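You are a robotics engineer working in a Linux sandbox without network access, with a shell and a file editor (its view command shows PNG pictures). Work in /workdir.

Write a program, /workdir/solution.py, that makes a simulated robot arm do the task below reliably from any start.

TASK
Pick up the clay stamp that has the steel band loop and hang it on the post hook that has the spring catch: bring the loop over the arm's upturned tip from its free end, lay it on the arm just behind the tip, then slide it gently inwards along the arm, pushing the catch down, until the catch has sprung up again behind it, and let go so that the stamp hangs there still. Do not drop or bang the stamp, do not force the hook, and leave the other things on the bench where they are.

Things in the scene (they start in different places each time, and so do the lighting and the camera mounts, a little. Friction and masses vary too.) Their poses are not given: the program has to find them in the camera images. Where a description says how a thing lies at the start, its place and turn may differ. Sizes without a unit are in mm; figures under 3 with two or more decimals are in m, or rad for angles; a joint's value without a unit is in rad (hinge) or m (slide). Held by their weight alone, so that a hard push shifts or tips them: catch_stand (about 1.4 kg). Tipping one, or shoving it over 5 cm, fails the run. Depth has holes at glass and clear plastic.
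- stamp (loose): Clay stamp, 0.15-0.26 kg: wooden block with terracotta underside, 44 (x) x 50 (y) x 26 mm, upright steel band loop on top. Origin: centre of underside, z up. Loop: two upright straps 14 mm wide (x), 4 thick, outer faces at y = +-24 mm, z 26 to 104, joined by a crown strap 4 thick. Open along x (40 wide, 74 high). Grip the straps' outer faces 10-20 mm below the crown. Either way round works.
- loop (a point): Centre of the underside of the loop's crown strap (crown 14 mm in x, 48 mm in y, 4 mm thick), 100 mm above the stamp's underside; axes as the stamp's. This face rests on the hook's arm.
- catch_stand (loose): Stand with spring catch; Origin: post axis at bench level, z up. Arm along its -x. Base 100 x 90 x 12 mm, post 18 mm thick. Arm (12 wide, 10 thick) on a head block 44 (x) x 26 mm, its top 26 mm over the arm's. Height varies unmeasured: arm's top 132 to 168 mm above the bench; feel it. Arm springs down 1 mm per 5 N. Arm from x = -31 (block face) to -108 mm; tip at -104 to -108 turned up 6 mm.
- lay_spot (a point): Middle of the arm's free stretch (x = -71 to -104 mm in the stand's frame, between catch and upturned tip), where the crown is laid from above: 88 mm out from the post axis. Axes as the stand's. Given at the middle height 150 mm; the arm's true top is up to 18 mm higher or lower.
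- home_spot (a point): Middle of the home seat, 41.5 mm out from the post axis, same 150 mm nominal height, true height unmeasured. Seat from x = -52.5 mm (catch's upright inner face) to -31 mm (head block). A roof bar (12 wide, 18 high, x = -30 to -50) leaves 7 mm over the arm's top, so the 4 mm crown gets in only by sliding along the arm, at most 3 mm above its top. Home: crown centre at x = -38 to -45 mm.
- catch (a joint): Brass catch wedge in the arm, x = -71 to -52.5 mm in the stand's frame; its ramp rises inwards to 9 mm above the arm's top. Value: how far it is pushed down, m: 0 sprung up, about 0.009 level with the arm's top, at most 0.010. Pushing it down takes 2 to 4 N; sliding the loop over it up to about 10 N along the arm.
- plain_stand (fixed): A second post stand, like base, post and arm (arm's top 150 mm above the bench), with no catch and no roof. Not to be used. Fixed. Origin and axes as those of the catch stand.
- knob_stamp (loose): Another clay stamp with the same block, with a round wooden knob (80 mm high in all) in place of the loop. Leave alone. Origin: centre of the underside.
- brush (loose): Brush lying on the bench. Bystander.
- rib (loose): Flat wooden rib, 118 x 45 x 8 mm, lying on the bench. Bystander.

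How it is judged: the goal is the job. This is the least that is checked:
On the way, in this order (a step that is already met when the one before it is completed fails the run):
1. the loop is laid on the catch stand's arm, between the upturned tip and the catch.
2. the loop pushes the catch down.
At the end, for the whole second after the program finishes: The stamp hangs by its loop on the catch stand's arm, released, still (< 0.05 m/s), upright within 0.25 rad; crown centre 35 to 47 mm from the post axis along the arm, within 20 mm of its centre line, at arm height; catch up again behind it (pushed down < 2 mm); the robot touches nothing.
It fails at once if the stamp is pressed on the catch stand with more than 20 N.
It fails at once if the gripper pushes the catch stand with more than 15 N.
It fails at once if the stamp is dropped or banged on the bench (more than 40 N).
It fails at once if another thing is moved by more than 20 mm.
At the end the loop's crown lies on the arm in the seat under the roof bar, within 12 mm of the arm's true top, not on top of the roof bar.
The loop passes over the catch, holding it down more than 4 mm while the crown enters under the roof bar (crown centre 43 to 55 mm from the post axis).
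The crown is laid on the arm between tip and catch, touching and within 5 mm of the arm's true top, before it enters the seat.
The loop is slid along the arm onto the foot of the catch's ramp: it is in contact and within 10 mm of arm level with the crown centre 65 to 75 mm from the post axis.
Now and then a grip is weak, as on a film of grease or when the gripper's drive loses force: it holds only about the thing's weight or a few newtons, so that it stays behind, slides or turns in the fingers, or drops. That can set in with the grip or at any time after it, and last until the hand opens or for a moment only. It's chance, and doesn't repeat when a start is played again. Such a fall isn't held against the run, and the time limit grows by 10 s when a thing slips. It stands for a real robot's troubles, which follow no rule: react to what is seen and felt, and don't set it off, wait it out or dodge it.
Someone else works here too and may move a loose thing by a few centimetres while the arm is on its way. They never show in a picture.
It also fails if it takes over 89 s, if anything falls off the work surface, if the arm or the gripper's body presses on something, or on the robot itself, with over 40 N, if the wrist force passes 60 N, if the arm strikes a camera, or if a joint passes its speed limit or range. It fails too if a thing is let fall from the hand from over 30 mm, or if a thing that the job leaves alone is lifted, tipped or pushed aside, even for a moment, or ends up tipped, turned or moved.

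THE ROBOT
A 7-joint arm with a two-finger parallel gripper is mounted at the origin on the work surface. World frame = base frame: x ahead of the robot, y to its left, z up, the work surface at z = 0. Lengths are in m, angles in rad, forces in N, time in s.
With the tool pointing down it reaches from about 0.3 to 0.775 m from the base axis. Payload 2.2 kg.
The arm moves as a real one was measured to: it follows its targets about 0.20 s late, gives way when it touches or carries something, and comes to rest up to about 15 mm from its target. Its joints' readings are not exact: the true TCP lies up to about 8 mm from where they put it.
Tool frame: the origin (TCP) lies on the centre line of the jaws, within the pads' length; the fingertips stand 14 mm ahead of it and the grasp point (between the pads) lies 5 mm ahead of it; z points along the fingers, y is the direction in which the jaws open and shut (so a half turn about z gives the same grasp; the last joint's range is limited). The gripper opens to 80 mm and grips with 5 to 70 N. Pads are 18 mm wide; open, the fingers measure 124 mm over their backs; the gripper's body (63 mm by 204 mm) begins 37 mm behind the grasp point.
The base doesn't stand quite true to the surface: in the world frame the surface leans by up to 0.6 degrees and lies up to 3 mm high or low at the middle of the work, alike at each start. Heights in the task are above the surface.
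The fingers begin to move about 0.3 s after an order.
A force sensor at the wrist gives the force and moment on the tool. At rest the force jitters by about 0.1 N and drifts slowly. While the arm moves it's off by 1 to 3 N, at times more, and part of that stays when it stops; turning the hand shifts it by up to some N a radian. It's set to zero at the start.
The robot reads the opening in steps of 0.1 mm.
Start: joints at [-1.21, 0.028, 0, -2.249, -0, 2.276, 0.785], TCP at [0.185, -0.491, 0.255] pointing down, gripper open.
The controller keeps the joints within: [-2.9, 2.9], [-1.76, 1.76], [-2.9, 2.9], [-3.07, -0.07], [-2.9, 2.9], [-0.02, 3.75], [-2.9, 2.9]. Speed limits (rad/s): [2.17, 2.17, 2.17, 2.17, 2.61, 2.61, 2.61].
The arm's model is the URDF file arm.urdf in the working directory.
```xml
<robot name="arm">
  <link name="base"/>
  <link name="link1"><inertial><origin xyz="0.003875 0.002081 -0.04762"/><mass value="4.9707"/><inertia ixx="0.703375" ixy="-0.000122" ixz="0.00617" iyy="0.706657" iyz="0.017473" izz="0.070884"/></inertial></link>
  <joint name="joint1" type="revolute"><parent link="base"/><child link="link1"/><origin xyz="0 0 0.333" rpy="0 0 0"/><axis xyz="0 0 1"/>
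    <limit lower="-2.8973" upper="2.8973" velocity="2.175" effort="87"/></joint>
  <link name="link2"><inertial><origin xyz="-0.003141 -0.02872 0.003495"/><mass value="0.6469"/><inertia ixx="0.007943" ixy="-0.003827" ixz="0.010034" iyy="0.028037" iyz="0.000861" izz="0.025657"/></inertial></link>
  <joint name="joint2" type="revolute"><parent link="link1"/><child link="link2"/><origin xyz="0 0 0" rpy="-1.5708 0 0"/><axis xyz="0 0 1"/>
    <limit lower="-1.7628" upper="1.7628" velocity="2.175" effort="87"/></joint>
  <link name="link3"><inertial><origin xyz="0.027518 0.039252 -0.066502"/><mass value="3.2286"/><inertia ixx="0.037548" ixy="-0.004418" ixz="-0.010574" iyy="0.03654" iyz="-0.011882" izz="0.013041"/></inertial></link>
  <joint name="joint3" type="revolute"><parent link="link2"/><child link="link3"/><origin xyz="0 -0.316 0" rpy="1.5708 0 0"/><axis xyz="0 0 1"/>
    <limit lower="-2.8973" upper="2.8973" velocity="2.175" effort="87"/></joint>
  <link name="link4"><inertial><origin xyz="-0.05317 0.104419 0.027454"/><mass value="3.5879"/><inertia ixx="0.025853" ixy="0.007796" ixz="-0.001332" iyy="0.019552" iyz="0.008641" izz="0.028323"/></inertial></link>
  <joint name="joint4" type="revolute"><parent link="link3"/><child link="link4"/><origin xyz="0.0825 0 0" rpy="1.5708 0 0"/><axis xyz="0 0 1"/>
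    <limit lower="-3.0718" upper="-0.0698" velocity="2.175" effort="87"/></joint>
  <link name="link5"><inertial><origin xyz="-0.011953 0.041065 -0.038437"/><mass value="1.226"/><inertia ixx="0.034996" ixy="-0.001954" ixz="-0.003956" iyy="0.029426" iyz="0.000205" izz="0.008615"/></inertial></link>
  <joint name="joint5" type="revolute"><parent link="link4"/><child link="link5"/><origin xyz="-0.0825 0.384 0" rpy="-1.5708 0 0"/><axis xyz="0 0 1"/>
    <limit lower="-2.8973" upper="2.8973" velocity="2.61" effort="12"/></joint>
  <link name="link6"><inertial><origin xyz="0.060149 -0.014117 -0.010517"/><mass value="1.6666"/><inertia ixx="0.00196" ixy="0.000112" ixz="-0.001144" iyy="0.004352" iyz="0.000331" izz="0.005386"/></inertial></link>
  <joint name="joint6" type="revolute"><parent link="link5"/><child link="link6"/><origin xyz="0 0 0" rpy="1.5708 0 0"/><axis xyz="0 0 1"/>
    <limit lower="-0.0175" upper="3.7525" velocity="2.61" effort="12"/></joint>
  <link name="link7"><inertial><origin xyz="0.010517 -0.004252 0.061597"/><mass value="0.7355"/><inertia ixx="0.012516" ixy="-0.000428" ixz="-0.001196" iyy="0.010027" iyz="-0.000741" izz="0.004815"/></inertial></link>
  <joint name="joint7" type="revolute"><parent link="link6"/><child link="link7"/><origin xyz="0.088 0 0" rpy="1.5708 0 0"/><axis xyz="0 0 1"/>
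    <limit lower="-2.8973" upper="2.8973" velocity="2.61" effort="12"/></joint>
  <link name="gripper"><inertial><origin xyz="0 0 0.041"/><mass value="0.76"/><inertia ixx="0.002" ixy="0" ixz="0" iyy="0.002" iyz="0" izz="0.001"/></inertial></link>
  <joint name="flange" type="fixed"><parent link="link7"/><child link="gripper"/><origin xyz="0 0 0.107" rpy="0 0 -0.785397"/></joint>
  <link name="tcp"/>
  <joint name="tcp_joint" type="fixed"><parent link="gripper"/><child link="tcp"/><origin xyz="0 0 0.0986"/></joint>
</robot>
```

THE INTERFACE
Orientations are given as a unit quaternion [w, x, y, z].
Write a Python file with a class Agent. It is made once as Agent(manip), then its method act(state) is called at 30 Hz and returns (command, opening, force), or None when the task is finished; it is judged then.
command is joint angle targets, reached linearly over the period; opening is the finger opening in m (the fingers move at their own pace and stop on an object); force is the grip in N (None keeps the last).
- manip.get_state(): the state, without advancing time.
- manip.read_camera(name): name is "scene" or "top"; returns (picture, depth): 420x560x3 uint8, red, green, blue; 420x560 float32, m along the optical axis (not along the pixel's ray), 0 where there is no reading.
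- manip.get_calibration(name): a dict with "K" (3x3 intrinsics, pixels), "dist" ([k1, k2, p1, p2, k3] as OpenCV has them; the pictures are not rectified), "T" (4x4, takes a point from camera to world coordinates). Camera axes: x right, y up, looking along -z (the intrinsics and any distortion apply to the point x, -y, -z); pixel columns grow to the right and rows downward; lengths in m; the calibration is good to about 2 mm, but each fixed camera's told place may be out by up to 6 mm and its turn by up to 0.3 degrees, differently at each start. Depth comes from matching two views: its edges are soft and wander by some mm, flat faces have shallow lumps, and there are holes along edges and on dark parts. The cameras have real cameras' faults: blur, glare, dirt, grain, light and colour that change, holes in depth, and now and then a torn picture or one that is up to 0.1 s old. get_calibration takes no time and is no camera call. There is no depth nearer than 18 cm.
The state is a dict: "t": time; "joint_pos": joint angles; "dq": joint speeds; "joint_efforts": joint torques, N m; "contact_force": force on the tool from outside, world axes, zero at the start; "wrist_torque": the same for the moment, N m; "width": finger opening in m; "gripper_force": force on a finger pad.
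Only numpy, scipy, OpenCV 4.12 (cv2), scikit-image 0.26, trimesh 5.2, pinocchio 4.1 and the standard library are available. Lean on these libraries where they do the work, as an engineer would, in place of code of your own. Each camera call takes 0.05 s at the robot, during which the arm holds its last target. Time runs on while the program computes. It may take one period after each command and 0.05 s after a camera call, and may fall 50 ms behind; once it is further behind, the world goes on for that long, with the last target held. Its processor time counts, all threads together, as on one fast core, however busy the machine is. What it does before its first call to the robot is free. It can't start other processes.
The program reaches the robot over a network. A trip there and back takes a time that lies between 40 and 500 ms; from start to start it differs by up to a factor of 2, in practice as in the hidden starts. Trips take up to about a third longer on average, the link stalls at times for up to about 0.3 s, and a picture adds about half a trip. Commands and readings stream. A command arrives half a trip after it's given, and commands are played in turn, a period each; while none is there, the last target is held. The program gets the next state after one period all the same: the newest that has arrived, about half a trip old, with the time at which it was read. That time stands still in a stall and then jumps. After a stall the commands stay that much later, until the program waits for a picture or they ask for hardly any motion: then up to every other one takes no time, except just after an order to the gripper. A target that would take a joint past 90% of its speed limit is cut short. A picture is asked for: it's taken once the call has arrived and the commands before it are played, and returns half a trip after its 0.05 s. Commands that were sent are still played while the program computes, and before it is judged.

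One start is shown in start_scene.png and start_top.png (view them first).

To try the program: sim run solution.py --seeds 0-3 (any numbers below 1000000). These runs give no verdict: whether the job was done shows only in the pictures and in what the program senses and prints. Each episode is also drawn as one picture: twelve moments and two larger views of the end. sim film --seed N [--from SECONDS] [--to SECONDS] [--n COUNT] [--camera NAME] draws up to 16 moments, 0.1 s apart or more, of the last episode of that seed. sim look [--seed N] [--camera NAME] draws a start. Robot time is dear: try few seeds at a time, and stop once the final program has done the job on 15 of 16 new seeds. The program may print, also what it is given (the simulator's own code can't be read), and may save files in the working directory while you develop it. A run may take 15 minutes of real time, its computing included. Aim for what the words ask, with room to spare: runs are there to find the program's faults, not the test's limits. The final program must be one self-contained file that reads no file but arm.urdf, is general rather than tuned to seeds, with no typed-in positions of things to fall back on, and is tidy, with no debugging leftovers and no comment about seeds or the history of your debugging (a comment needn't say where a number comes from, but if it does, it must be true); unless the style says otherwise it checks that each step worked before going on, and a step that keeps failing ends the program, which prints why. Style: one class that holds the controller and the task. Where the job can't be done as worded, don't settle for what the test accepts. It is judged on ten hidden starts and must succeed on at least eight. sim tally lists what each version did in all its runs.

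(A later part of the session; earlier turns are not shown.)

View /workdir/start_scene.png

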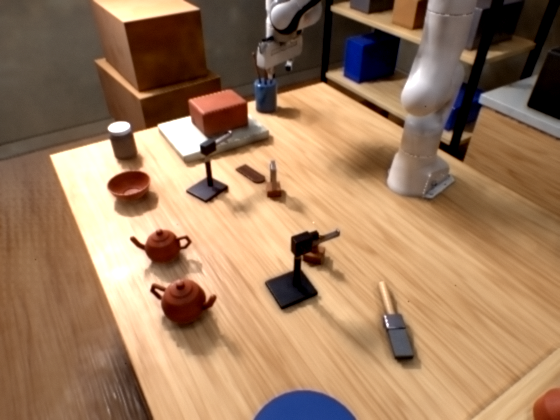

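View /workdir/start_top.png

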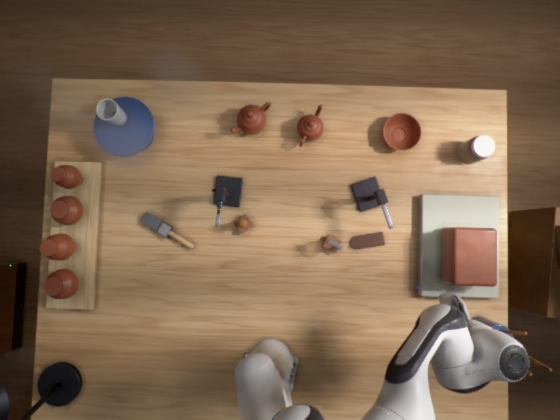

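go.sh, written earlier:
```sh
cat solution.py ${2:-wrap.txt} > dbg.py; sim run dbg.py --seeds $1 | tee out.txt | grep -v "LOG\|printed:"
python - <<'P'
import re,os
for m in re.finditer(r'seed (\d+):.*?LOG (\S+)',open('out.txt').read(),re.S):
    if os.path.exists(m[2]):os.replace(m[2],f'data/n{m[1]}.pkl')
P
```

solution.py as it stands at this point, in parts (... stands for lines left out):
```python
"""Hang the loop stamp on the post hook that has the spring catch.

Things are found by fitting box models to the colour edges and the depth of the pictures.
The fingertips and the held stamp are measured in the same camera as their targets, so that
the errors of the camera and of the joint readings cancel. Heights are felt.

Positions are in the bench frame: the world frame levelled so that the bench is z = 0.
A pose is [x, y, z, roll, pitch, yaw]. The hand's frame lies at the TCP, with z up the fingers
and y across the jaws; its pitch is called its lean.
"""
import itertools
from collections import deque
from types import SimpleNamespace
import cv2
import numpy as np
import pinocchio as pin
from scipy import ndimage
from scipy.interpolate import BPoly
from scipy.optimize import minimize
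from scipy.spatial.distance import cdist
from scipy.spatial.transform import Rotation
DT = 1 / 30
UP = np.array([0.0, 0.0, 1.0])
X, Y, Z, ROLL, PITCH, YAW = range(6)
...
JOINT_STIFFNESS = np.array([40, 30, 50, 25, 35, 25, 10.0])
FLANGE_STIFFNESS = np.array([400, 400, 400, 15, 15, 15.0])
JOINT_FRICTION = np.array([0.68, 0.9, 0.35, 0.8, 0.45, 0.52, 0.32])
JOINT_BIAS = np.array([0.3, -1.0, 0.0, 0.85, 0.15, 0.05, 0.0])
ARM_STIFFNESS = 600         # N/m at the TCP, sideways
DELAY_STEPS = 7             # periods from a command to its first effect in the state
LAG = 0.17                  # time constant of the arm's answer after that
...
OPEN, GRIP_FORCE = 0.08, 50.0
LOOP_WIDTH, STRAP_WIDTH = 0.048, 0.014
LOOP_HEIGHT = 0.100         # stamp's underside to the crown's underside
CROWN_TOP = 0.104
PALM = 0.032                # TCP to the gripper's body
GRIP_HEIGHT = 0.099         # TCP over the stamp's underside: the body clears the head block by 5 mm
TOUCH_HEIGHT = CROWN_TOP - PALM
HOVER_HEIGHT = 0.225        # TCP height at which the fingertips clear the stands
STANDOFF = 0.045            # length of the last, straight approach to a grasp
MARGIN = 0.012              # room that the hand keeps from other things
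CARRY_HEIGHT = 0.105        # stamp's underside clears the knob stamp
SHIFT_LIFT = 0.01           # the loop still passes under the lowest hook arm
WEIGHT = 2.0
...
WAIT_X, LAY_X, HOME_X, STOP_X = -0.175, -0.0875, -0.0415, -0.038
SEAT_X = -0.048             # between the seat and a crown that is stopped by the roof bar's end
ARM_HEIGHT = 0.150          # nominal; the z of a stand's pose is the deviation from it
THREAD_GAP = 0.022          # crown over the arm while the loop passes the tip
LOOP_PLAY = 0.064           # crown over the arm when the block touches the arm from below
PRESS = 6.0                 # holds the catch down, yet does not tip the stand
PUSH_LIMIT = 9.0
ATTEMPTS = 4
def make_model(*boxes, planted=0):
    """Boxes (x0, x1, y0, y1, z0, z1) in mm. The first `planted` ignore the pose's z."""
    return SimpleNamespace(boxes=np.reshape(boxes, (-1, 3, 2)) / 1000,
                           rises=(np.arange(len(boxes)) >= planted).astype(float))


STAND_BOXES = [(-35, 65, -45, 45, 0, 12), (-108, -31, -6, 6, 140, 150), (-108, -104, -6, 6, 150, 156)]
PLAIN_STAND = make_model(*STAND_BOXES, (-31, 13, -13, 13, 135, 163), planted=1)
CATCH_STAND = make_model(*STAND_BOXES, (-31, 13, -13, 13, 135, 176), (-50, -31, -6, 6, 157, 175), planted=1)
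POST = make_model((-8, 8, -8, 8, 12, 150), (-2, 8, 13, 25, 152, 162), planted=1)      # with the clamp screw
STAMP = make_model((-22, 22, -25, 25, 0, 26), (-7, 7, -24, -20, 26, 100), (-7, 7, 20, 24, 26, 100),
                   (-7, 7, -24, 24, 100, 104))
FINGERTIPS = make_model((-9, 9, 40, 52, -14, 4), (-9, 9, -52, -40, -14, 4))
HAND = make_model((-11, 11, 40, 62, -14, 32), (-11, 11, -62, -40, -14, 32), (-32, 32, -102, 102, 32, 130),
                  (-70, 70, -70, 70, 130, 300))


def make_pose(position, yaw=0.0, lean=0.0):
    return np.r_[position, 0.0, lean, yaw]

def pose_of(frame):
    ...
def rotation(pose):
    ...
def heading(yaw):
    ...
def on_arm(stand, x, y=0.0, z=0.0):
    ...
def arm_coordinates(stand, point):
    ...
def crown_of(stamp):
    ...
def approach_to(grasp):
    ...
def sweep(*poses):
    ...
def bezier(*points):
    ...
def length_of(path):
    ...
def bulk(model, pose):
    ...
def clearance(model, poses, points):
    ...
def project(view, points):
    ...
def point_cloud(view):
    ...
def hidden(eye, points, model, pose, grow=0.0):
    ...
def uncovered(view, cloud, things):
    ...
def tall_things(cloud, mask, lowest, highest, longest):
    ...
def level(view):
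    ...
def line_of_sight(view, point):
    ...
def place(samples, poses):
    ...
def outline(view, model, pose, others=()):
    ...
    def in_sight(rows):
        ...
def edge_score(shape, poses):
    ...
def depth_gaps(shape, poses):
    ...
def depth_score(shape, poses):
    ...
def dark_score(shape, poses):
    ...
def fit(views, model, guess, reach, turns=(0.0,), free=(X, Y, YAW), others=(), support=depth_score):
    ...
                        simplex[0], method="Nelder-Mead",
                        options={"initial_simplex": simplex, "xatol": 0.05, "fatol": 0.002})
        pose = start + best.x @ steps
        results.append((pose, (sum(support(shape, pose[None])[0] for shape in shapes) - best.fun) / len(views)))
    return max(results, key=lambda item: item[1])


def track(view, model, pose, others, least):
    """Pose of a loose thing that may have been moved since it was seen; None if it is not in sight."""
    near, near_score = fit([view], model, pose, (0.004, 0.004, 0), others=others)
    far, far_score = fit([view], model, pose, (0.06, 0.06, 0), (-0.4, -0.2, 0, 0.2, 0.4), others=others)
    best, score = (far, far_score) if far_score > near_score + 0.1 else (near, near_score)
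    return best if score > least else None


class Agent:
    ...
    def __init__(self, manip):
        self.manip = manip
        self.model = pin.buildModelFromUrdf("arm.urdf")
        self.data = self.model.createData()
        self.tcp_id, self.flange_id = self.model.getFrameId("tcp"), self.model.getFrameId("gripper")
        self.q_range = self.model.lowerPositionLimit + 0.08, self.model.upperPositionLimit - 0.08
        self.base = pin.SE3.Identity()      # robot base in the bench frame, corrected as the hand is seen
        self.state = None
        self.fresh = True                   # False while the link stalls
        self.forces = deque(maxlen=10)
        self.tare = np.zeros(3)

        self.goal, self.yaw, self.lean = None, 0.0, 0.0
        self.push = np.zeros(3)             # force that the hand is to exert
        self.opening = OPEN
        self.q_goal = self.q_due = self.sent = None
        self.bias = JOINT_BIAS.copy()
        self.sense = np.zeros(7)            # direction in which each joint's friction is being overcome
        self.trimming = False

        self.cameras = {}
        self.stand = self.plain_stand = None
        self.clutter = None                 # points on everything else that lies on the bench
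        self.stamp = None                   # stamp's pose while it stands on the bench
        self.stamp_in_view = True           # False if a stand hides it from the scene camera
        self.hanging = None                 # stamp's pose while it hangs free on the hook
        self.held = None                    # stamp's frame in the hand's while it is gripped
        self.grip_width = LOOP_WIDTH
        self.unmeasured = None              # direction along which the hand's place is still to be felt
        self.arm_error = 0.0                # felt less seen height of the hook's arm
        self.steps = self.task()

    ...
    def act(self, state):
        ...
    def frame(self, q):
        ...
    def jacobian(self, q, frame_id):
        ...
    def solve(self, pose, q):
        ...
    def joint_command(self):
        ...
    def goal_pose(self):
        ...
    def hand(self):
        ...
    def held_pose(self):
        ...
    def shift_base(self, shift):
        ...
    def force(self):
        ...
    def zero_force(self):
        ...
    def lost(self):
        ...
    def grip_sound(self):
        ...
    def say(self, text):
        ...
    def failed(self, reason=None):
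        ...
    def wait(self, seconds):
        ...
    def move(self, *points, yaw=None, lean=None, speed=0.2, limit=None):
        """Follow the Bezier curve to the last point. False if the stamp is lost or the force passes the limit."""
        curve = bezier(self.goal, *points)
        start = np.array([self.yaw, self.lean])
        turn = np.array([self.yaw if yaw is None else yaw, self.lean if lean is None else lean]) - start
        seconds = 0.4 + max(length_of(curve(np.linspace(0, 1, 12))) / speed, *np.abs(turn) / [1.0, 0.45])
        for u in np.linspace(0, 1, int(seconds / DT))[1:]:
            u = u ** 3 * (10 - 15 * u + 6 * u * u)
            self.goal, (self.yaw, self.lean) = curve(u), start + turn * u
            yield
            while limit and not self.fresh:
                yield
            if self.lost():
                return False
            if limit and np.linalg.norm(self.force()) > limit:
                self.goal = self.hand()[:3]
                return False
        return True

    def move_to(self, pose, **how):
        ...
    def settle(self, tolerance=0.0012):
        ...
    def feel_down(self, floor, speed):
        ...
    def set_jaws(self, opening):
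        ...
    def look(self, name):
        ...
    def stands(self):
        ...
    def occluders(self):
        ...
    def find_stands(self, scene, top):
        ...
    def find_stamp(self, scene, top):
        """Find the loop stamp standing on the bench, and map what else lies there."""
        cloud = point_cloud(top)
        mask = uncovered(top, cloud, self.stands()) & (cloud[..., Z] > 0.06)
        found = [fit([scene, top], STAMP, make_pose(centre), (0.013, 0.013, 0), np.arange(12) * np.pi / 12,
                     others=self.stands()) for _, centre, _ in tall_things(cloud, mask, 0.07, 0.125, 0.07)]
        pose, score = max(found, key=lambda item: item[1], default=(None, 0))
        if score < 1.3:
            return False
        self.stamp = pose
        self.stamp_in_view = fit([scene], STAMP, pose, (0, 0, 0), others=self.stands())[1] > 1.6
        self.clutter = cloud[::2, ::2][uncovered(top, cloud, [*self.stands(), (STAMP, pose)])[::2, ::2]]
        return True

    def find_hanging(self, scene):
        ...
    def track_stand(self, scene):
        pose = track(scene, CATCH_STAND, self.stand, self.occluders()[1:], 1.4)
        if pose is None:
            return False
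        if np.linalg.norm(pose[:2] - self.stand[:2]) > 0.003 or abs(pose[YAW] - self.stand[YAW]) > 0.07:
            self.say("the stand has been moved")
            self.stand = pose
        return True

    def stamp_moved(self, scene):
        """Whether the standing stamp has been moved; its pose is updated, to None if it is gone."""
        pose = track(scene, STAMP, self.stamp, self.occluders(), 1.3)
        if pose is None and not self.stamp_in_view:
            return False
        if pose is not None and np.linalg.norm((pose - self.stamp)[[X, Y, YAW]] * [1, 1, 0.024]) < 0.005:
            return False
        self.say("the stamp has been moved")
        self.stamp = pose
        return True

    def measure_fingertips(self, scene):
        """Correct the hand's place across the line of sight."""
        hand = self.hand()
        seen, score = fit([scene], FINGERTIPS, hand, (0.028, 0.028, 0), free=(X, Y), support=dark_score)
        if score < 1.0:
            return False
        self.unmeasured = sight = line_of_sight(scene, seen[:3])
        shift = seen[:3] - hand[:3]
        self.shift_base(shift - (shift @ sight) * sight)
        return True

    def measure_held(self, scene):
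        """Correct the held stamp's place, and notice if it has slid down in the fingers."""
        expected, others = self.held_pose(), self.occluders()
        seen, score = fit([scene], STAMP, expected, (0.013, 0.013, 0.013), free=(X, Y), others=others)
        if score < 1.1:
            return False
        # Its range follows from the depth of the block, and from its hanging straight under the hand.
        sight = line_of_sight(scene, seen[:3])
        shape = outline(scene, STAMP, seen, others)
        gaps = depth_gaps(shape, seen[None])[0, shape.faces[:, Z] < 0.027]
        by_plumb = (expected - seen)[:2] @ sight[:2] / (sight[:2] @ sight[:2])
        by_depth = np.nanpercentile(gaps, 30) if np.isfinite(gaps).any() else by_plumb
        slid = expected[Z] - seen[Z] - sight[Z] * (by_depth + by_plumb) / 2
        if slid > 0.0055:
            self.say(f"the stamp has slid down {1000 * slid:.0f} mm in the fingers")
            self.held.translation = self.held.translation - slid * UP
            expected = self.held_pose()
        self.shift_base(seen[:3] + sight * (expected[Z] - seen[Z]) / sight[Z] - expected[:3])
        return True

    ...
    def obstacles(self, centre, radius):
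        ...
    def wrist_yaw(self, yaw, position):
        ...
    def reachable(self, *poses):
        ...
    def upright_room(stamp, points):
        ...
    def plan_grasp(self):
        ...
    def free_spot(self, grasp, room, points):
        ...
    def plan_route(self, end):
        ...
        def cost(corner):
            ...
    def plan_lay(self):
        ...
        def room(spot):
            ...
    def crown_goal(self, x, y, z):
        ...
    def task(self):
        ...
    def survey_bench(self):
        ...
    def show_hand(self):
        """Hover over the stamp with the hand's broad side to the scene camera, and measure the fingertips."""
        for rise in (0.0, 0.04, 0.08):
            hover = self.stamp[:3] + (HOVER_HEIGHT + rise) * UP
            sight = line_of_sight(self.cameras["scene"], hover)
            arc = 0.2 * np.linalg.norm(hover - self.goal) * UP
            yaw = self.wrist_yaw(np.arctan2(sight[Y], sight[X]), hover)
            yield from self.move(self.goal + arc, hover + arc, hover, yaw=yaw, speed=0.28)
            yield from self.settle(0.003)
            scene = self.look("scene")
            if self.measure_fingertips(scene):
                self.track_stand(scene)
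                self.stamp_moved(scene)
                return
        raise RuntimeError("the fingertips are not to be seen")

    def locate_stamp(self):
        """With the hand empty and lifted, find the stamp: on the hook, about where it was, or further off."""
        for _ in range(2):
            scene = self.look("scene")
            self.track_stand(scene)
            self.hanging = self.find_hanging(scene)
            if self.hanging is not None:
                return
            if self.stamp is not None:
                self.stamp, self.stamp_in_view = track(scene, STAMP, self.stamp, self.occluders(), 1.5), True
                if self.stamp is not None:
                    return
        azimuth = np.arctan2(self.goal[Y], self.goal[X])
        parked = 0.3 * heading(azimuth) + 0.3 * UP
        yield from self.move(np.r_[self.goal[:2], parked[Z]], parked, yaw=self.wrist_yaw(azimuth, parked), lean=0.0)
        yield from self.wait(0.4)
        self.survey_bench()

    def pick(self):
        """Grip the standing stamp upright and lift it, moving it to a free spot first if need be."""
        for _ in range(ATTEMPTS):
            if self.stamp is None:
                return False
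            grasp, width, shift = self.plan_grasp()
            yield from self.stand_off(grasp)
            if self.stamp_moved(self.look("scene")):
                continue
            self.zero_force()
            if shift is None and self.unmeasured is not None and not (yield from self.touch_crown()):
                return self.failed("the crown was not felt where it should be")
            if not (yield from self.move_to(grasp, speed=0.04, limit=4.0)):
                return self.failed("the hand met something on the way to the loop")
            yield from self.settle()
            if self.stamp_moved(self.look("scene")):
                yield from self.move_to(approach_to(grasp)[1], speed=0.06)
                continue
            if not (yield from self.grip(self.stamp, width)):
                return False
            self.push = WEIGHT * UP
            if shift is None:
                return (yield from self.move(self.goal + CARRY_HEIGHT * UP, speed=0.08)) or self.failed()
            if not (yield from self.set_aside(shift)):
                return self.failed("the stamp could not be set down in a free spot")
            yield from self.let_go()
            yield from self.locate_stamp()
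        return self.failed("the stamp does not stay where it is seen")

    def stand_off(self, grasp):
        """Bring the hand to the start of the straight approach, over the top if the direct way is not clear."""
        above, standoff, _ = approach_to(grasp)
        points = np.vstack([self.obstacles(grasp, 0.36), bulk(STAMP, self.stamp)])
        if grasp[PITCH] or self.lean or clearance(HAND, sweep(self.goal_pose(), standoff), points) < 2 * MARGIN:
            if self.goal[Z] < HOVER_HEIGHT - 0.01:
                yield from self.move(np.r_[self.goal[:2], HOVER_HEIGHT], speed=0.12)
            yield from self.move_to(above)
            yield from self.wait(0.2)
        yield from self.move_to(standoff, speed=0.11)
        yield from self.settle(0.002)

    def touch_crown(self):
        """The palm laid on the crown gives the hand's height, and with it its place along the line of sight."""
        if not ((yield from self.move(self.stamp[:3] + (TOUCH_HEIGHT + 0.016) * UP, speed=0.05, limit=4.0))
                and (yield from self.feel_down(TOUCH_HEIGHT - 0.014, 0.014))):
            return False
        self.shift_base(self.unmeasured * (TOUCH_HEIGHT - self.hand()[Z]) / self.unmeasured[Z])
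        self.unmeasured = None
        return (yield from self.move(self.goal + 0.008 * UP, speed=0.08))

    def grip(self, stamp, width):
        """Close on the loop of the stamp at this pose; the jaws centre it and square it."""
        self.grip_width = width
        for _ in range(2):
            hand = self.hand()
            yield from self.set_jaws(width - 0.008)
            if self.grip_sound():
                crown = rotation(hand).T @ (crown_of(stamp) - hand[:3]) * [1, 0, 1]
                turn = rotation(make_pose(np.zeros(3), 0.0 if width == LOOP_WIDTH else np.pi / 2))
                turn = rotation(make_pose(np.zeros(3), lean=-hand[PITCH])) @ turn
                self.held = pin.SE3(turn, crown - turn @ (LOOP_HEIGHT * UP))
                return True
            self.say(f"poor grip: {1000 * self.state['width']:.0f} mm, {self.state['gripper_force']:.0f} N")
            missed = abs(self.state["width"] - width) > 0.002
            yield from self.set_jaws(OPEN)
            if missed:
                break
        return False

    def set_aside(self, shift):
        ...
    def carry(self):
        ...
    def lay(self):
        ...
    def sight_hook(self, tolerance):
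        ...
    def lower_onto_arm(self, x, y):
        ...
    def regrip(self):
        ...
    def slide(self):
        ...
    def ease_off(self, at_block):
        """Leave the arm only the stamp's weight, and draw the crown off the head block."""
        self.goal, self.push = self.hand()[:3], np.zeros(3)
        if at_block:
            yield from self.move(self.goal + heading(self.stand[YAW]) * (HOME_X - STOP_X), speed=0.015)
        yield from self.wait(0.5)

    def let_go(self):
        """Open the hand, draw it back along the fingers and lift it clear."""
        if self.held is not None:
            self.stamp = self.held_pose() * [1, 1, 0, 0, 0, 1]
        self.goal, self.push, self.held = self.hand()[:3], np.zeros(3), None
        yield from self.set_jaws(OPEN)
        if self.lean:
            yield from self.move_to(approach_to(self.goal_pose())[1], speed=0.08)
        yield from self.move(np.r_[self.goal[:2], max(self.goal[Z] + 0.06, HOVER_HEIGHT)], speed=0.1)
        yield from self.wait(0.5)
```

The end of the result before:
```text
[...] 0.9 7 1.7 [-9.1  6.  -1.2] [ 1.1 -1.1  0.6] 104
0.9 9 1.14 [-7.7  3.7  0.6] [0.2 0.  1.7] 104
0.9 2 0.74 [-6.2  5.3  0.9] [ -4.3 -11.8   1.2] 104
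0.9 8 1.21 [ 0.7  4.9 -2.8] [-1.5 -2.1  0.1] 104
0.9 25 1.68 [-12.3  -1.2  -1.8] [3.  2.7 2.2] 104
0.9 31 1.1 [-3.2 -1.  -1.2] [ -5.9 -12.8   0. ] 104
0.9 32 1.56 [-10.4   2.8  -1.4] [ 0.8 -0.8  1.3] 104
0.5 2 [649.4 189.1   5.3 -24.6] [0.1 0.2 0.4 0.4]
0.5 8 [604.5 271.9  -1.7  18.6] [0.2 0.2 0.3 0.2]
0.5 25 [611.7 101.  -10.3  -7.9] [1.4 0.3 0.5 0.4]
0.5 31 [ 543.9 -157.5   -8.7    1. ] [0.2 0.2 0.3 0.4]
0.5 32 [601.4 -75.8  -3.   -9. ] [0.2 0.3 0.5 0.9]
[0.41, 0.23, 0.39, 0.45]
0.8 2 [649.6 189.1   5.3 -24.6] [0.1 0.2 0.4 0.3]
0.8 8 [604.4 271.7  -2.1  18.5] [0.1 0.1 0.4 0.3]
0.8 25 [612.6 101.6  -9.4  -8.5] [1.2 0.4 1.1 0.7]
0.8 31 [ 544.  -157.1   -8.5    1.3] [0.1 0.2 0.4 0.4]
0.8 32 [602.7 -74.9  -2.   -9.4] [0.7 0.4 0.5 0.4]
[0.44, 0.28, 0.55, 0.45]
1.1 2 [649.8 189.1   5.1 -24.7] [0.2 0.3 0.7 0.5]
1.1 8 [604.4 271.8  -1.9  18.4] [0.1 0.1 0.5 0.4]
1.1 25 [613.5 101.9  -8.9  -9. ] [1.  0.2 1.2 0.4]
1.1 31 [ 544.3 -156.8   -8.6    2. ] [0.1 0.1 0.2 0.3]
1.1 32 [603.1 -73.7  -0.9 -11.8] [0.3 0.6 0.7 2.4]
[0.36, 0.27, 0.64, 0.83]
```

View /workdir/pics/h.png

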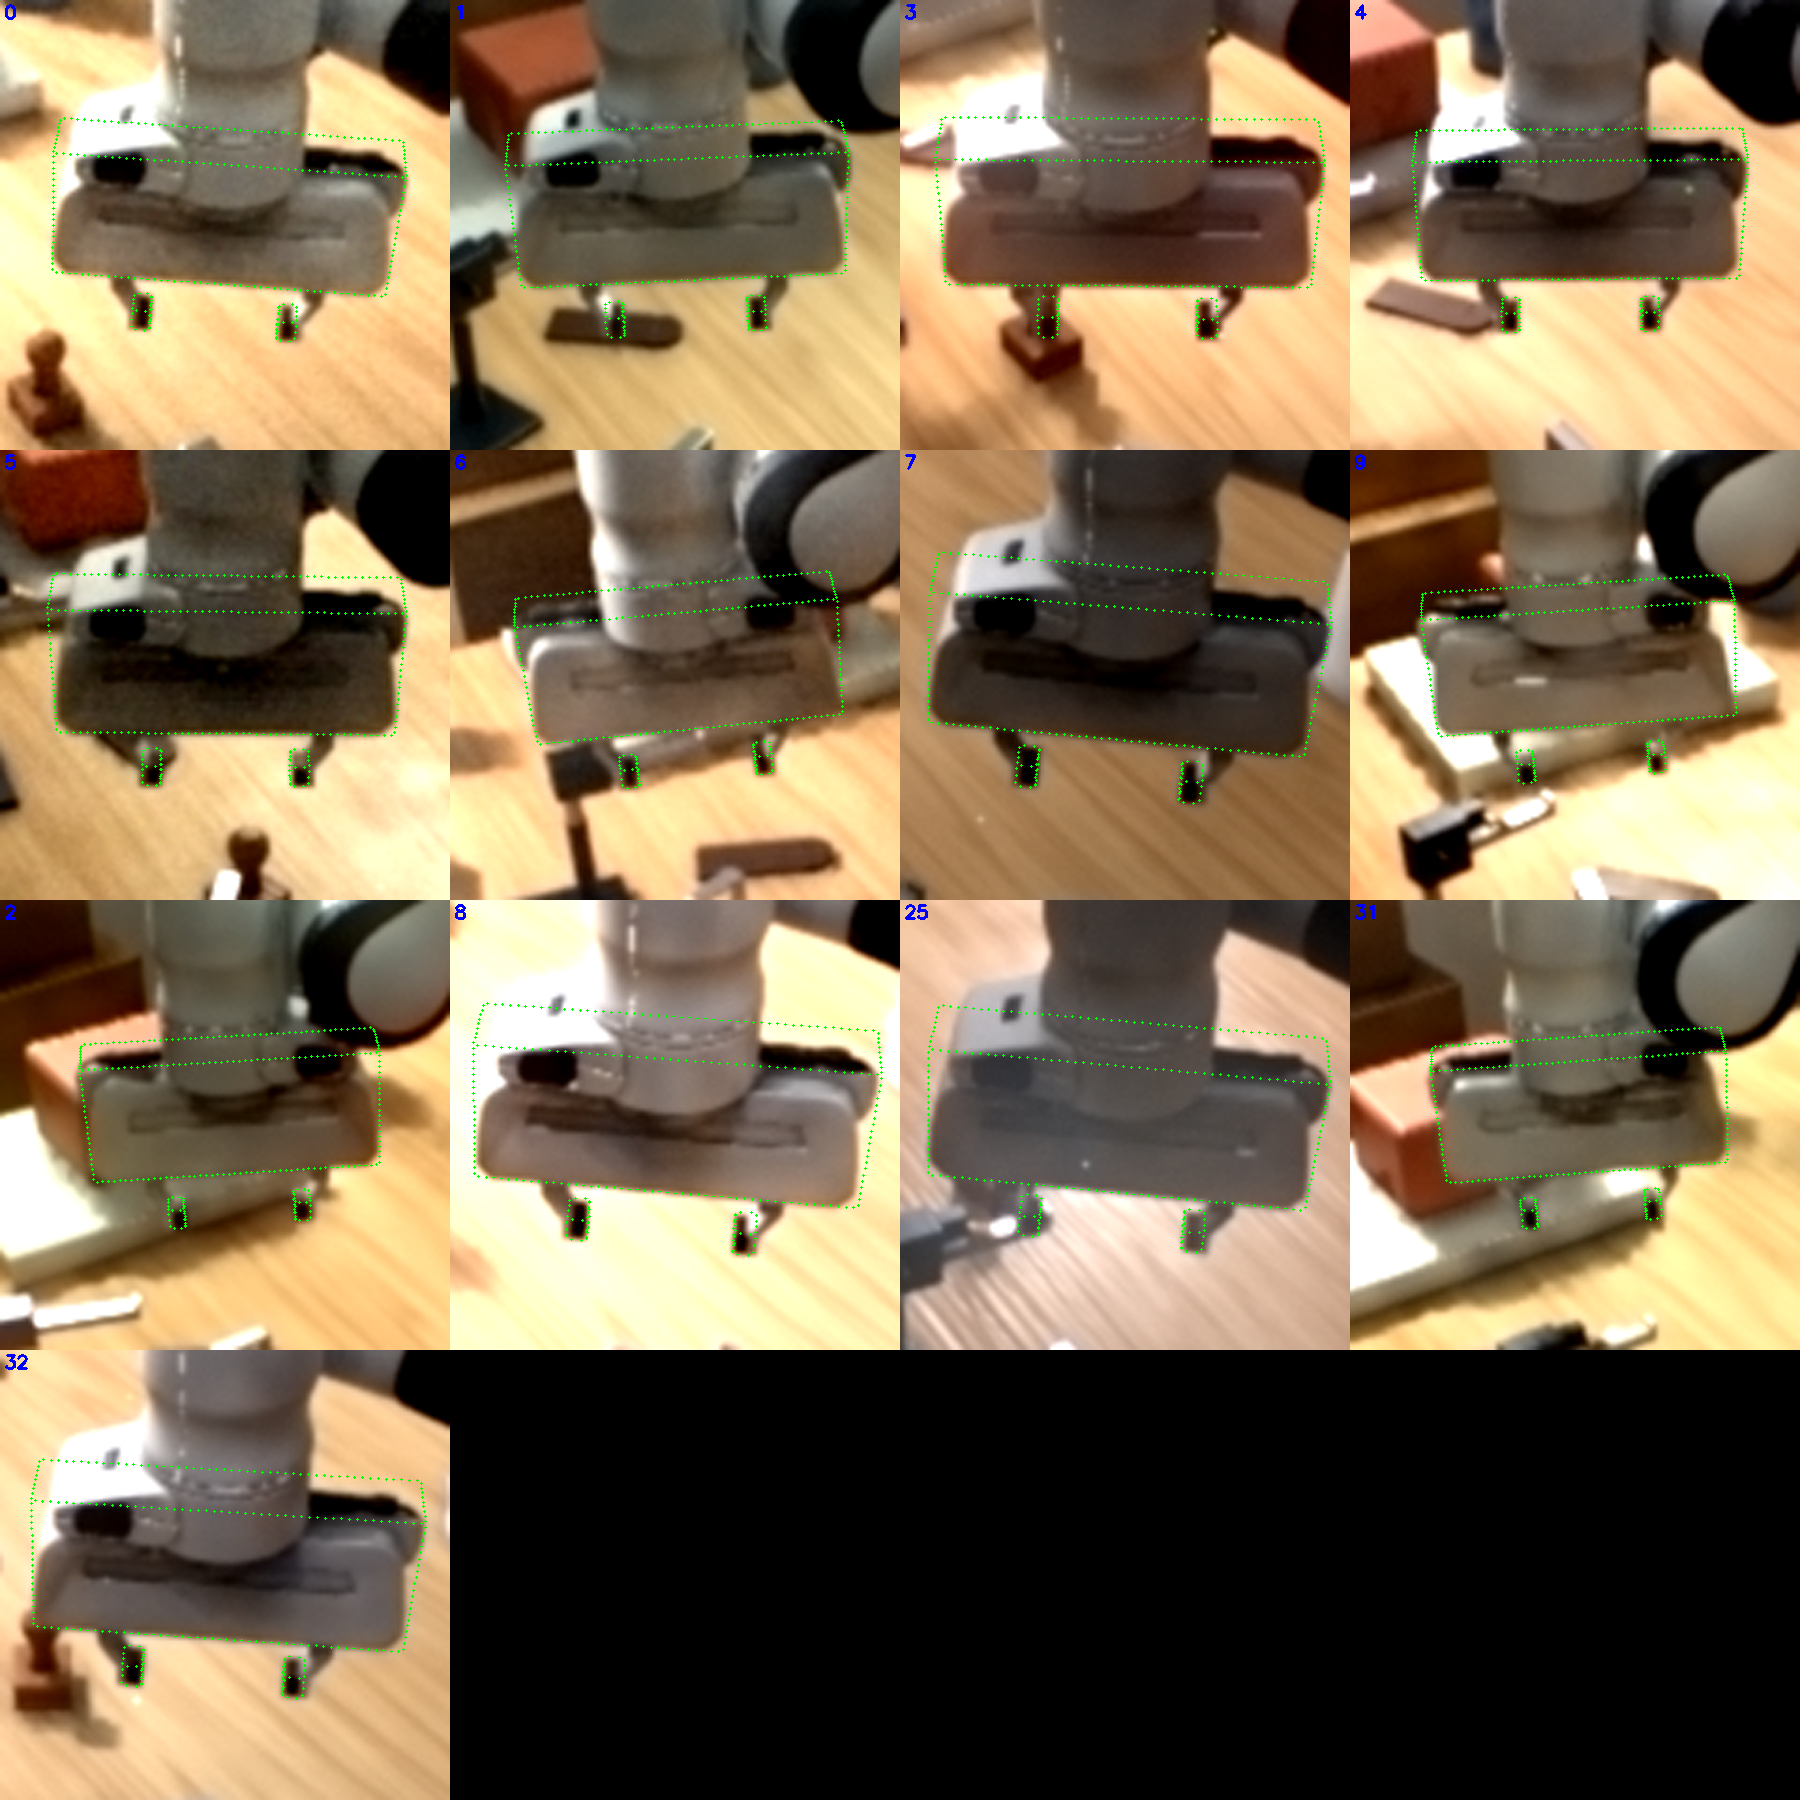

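```bash
cd /workdir; python - <<'E'
s=open('solution.py').read()
def rep(a,b):
    global s
    assert s.count(a)==1,(s.count(a),a);s=s.replace(a,b)
def cut(a,b,new):
    global s
    i=s.index(a);j=s.index(b,i);s=s[:i]+new+s[j:]
rep("The fingertips and the held stamp","The hand and the held stamp")
rep("FINGERTIPS = make_model((-9, 9, 40, 52, -14, 4), (-9, 9, -52, -40, -14, 4))\n",
"""# The open hand as the camera sees it, the rounded part to leave out of that, and the room it takes.
HAND_FACE = make_model((-9, 9, 40, 51, -12, 3), (-9, 9, -51, -40, -12, 3), (-19, 19, -100, 100, 36, 120))
HAND_BACK = make_model((-22, 22, -110, 110, 75, 300))
""")
rep('''def track(view, model, pose, others, least):''','''def share_in_sight(view, model, pose, others):
    return len(outline(view, model, pose, others).faces) / len(outline(view, model, pose).faces)


def track(view, model, pose, others, least):''')
rep("""    best, score = (far, far_score) if far_score > near_score + 0.1 else (near, near_score)
""","""    moved = far_score > near_score + 0.15 and share_in_sight(view, model, far, others) > 0.4
    best, score = (far, far_score) if moved else (near, near_score)
""")
rep("""        self.stamp_in_view = True           # False if a stand hides it from the scene camera
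""","")
rep("""        self.unmeasured = None              # direction along which the hand's place is still to be felt
""","""        self.height_felt = False
""")
rep("""        self.stamp_in_view = fit([scene], STAMP, pose, (0, 0, 0), others=self.stands())[1] > 1.6
""","")
rep("> 0.003 or abs(pose[YAW] - self.stand[YAW]) > 0.07","> 0.005 or abs(pose[YAW] - self.stand[YAW]) > 0.07")
cut("    def stamp_moved","    def measure_held",'''    def stamp_moved(self, scene):
        """Whether the standing stamp has been moved. Updates its pose, to None if it is plainly gone."""
        others, before = self.occluders(), self.stamp
        in_sight = share_in_sight(scene, STAMP, before, others)
        pose = track(scene, STAMP, before, others, 1.3)
        if pose is None:
            moved = in_sight > 0.85
        else:
            moved = np.linalg.norm((pose - before)[[X, Y, YAW]] * [1, 1, 0.024]) > (0.006 if in_sight > 0.6 else 0.012)
        if moved:
            self.say("the stamp has been moved")
        if moved or (pose is not None and in_sight > 0.75):
            self.stamp = pose
        return moved

    def measure_hand(self, scene):
        """Correct the hand's place from its outline in the picture and the depth of its broad side."""
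        hand = self.hand()
        seen, score = fit([scene], HAND_FACE, hand, (0.03, 0.03, 0), free=(X, Y), others=[(HAND_BACK, hand)],
                          support=dark_score)
        shape = outline(scene, HAND_FACE, seen, [(HAND_BACK, seen)])
        gaps = depth_gaps(shape, seen[None])[0, (shape.faces[:, Z] > 0.045) & (np.abs(shape.faces[:, Y]) < 0.09)]
        if score < 0.7 or np.isfinite(gaps).mean() < 0.3:
            return False
        shift = seen[:3] + line_of_sight(scene, seen[:3]) * np.nanmedian(gaps) - hand[:3]
        if np.linalg.norm(shift) > 0.028:
            return False
        self.shift_base(shift)
        return True

''')
rep("and measure the fingertips.","and measure its place.")
rep("self.measure_fingertips(scene)","self.measure_hand(scene)")
rep("the fingertips are not to be seen","the hand is not to be seen")
rep("self.stamp, self.stamp_in_view = track(scene, STAMP, self.stamp, self.occluders(), 1.5), True","self.stamp = track(scene, STAMP, self.stamp, self.occluders(), 1.5)")
cut("    def pick(self):","    def grip(self",'''    def pick(self):
        """Grip the standing stamp upright and lift it, moving it to a free spot first if need be."""
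        for _ in range(ATTEMPTS):
            if self.stamp is None:
                return False
            grasp, width, shift = self.plan_grasp()
            planned_for = self.stamp
            yield from self.stand_off(grasp)
            if self.stamp_moved(self.look("scene")):
                continue
            grasp = grasp + (self.stamp - planned_for)
            self.zero_force()
            if shift is None and not self.height_felt and not (yield from self.touch_crown()):
                return self.failed("the crown was not felt where it should be")
            if not (yield from self.move_to(grasp, speed=0.04, limit=4.0)):
                return self.failed("the hand met something on the way to the loop")
            yield from self.settle(0.0015 if shift is None else 0.003)
            if shift is None and self.stamp_moved(self.look("scene")):
                yield from self.move_to(approach_to(grasp)[1], speed=0.06)
                continue
            if not (yield from self.grip(self.stamp, width)):
                return False
            self.push = WEIGHT * UP
            if shift is None:
                return (yield from self.move(self.goal + CARRY_HEIGHT * UP, speed=0.08)) or self.failed()
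            if not (yield from self.set_aside(shift)):
                return self.failed("the stamp could not be set down in a free spot")
            yield from self.let_go()
        return self.failed("the stamp does not stay where it is seen")

    def stand_off(self, grasp):
        """Bring the hand to the start of the straight approach, over the top if the direct way is not clear."""
        above, standoff, _ = approach_to(grasp)
        points = np.vstack([self.obstacles(grasp, 0.36), bulk(STAMP, self.stamp)])
        needed = np.clip(clearance(HAND, [self.goal_pose(), standoff], points) - 0.003, MARGIN, 2 * MARGIN)
        if clearance(HAND, sweep(self.goal_pose(), standoff), points) < needed or not self.reachable(standoff):
            if self.goal[Z] < HOVER_HEIGHT - 0.01:
                yield from self.move(np.r_[self.goal[:2], HOVER_HEIGHT], speed=0.14)
            yield from self.move_to(above)
        yield from self.move_to(standoff, speed=0.11)
        yield from self.settle(0.003)

    def touch_crown(self):
        """Lay the palm on the crown, which gives the hand's true height over it."""
        if not ((yield from self.move(self.stamp[:3] + (TOUCH_HEIGHT + 0.011) * UP, speed=0.05, limit=4.0))
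                and (yield from self.feel_down(TOUCH_HEIGHT - 0.009, 0.014))):
            return False
        self.shift_base((TOUCH_HEIGHT - self.hand()[Z]) * UP)
        self.height_felt = True
        return True

''')
cut("    def let_go(self):","@@END" if 0 else "        yield from self.move(np.r_[self.goal[:2], max(self.goal[Z] + 0.06",'''    def let_go(self):
        """Open the hand and draw it back along the fingers."""
        if self.held is not None:
            self.stamp = self.held_pose() * [1, 1, 0, 0, 0, 1]
        self.goal, self.push, self.held = self.hand()[:3], np.zeros(3), None
        yield from self.set_jaws(OPEN)
        yield from self.move_to(approach_to(self.goal_pose())[1], speed=0.09)
@@''')
s=s[:s.index("@@")]
rep('''        """With the hand empty and lifted, find the stamp: on the hook, about where it was, or further off."""
''','''        """Lift the empty hand clear and find the stamp: on the hook, about where it was, or further off."""
        yield from self.move(np.r_[self.goal[:2], max(self.goal[Z] + 0.015, HOVER_HEIGHT)], speed=0.12)
        yield from self.wait(0.4)
''')
rep("arc, hover, yaw=yaw, speed=0.28","arc, hover, yaw=yaw, speed=0.27")
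rep("*np.abs(turn) / [1.0, 0.45]","*np.abs(turn) / [0.95, 0.45]")
open('solution.py','w').write(s)
E
sed -i "s/'FINGERTIPS'/'HAND_FACE'/" wrap.txt; bash go.sh 38,2,8,39
```

```text
seed 38: ran (52.39 s, 5.87 s of it while the program computed)
  peaks (forces smoothed over 0.04 s; joint_speed as a share of its limit): {'wrist_N': 5.5, 'joint_speed': 0.78}; upsets: ['stamp was moved 34 mm at 5.9 s']
      7.2 s    shift [-10.2  -4.1  -2.1]
      7.2 s  the stamp has been moved
     16.0 s  no room to grip upright: moving the stamp 110 mm
     32.8 s    shift [-0.  -0.  -0.6]
     32.8 s  the hand met something on the way to the loop
     41.1 s  giving up: the loop stamp is not to be seen upright on the bench
seed 2: ran (89.97 s, 5.7 s of it while the program computed)
  peaks (forces smoothed over 0.04 s; joint_speed as a share of its limit): {'wrist_N': 6.03, 'joint_speed': 0.73}; upsets: ['stamp was moved 19 mm at 9.6 s']
      6.7 s    shift [-6.   5.6  0. ]
     11.7 s  the stamp has been moved
     19.6 s  no room to grip upright: moving the stamp 60 mm
     33.4 s    shift [-0.  -0.  -0.2]
     33.5 s  the hand met something on the way to the loop
     47.8 s  the stamp slid out of the fingers
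     66.7 s    shift [-1.4  0.1  0. ]
     72.8 s    shift [0.7 2.  0. ]
     76.5 s  laid on the arm, -1.8 mm from the height seen
     83.0 s  met the head block at x = -39.1 mm with 2.6 N
     87.0 s  the stamp hangs at x = -39.9 mm, y = -0.8 mm
     87.0 s  done: the stamp hangs in the seat behind the catch
seed 8: ran (85.18 s, 4.62 s of it while the program computed)
  peaks (forces smoothed over 0.04 s; joint_speed as a share of its limit): {'wrist_N': 6.44, 'joint_speed': 0.88}; upsets: ['stamp was moved 16 mm at 10.4 s']
      7.5 s    shift [ 0.7  5.1 -3.9]
     12.5 s  the stamp has been moved
     23.6 s  poor grip: 48 mm, 37 N
     25.7 s  no room to grip upright: moving the stamp 60 mm
     42.7 s    shift [0.  0.  0.9]
     42.7 s  the hand met something on the way to the loop
     55.7 s  poor grip: 48 mm, 34 N
     62.1 s    shift [-2.1 -2.4  0. ]
     68.1 s    shift [-0.7  0.3  0. ]
     71.7 s  laid on the arm, +0.2 mm from the height seen
     78.2 s  met the head block at x = -39.3 mm with 2.8 N
     82.3 s  the stamp hangs at x = -40.5 mm, y = 0.4 mm
     82.3 s  done: the stamp hangs in the seat behind the catch
seed 39: ran (47.67 s, 3.21 s of it while the program computed)
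  peaks (forces smoothed over 0.04 s; joint_speed as a share of its limit): {'wrist_N': 6.41, 'joint_speed': 0.75}
      6.4 s    shift [ 0.9  5.6 -2.7]
     16.2 s    shift [0.  0.  0.3]
     25.6 s    shift [-3.2  2.2  0. ]
     31.4 s    shift [-0.4 -0.3  0. ]
     34.8 s  laid on the arm, +0.4 mm from the height seen
     41.1 s  met the head block at x = -39.7 mm with 2.8 N
     45.0 s  the stamp hangs at x = -40.4 mm, y = 0.8 mm
     45.0 s  done: the stamp hangs in the seat behind the catch
seed 2 drawn, picture: /workdir/pics/film_25_2.png
seed 8 drawn, picture: /workdir/pics/film_25_8.png
seed 38 drawn, picture: /workdir/pics/film_25_38.png
seed 39 drawn, picture: /workdir/pics/film_25_39.png
4 run
```

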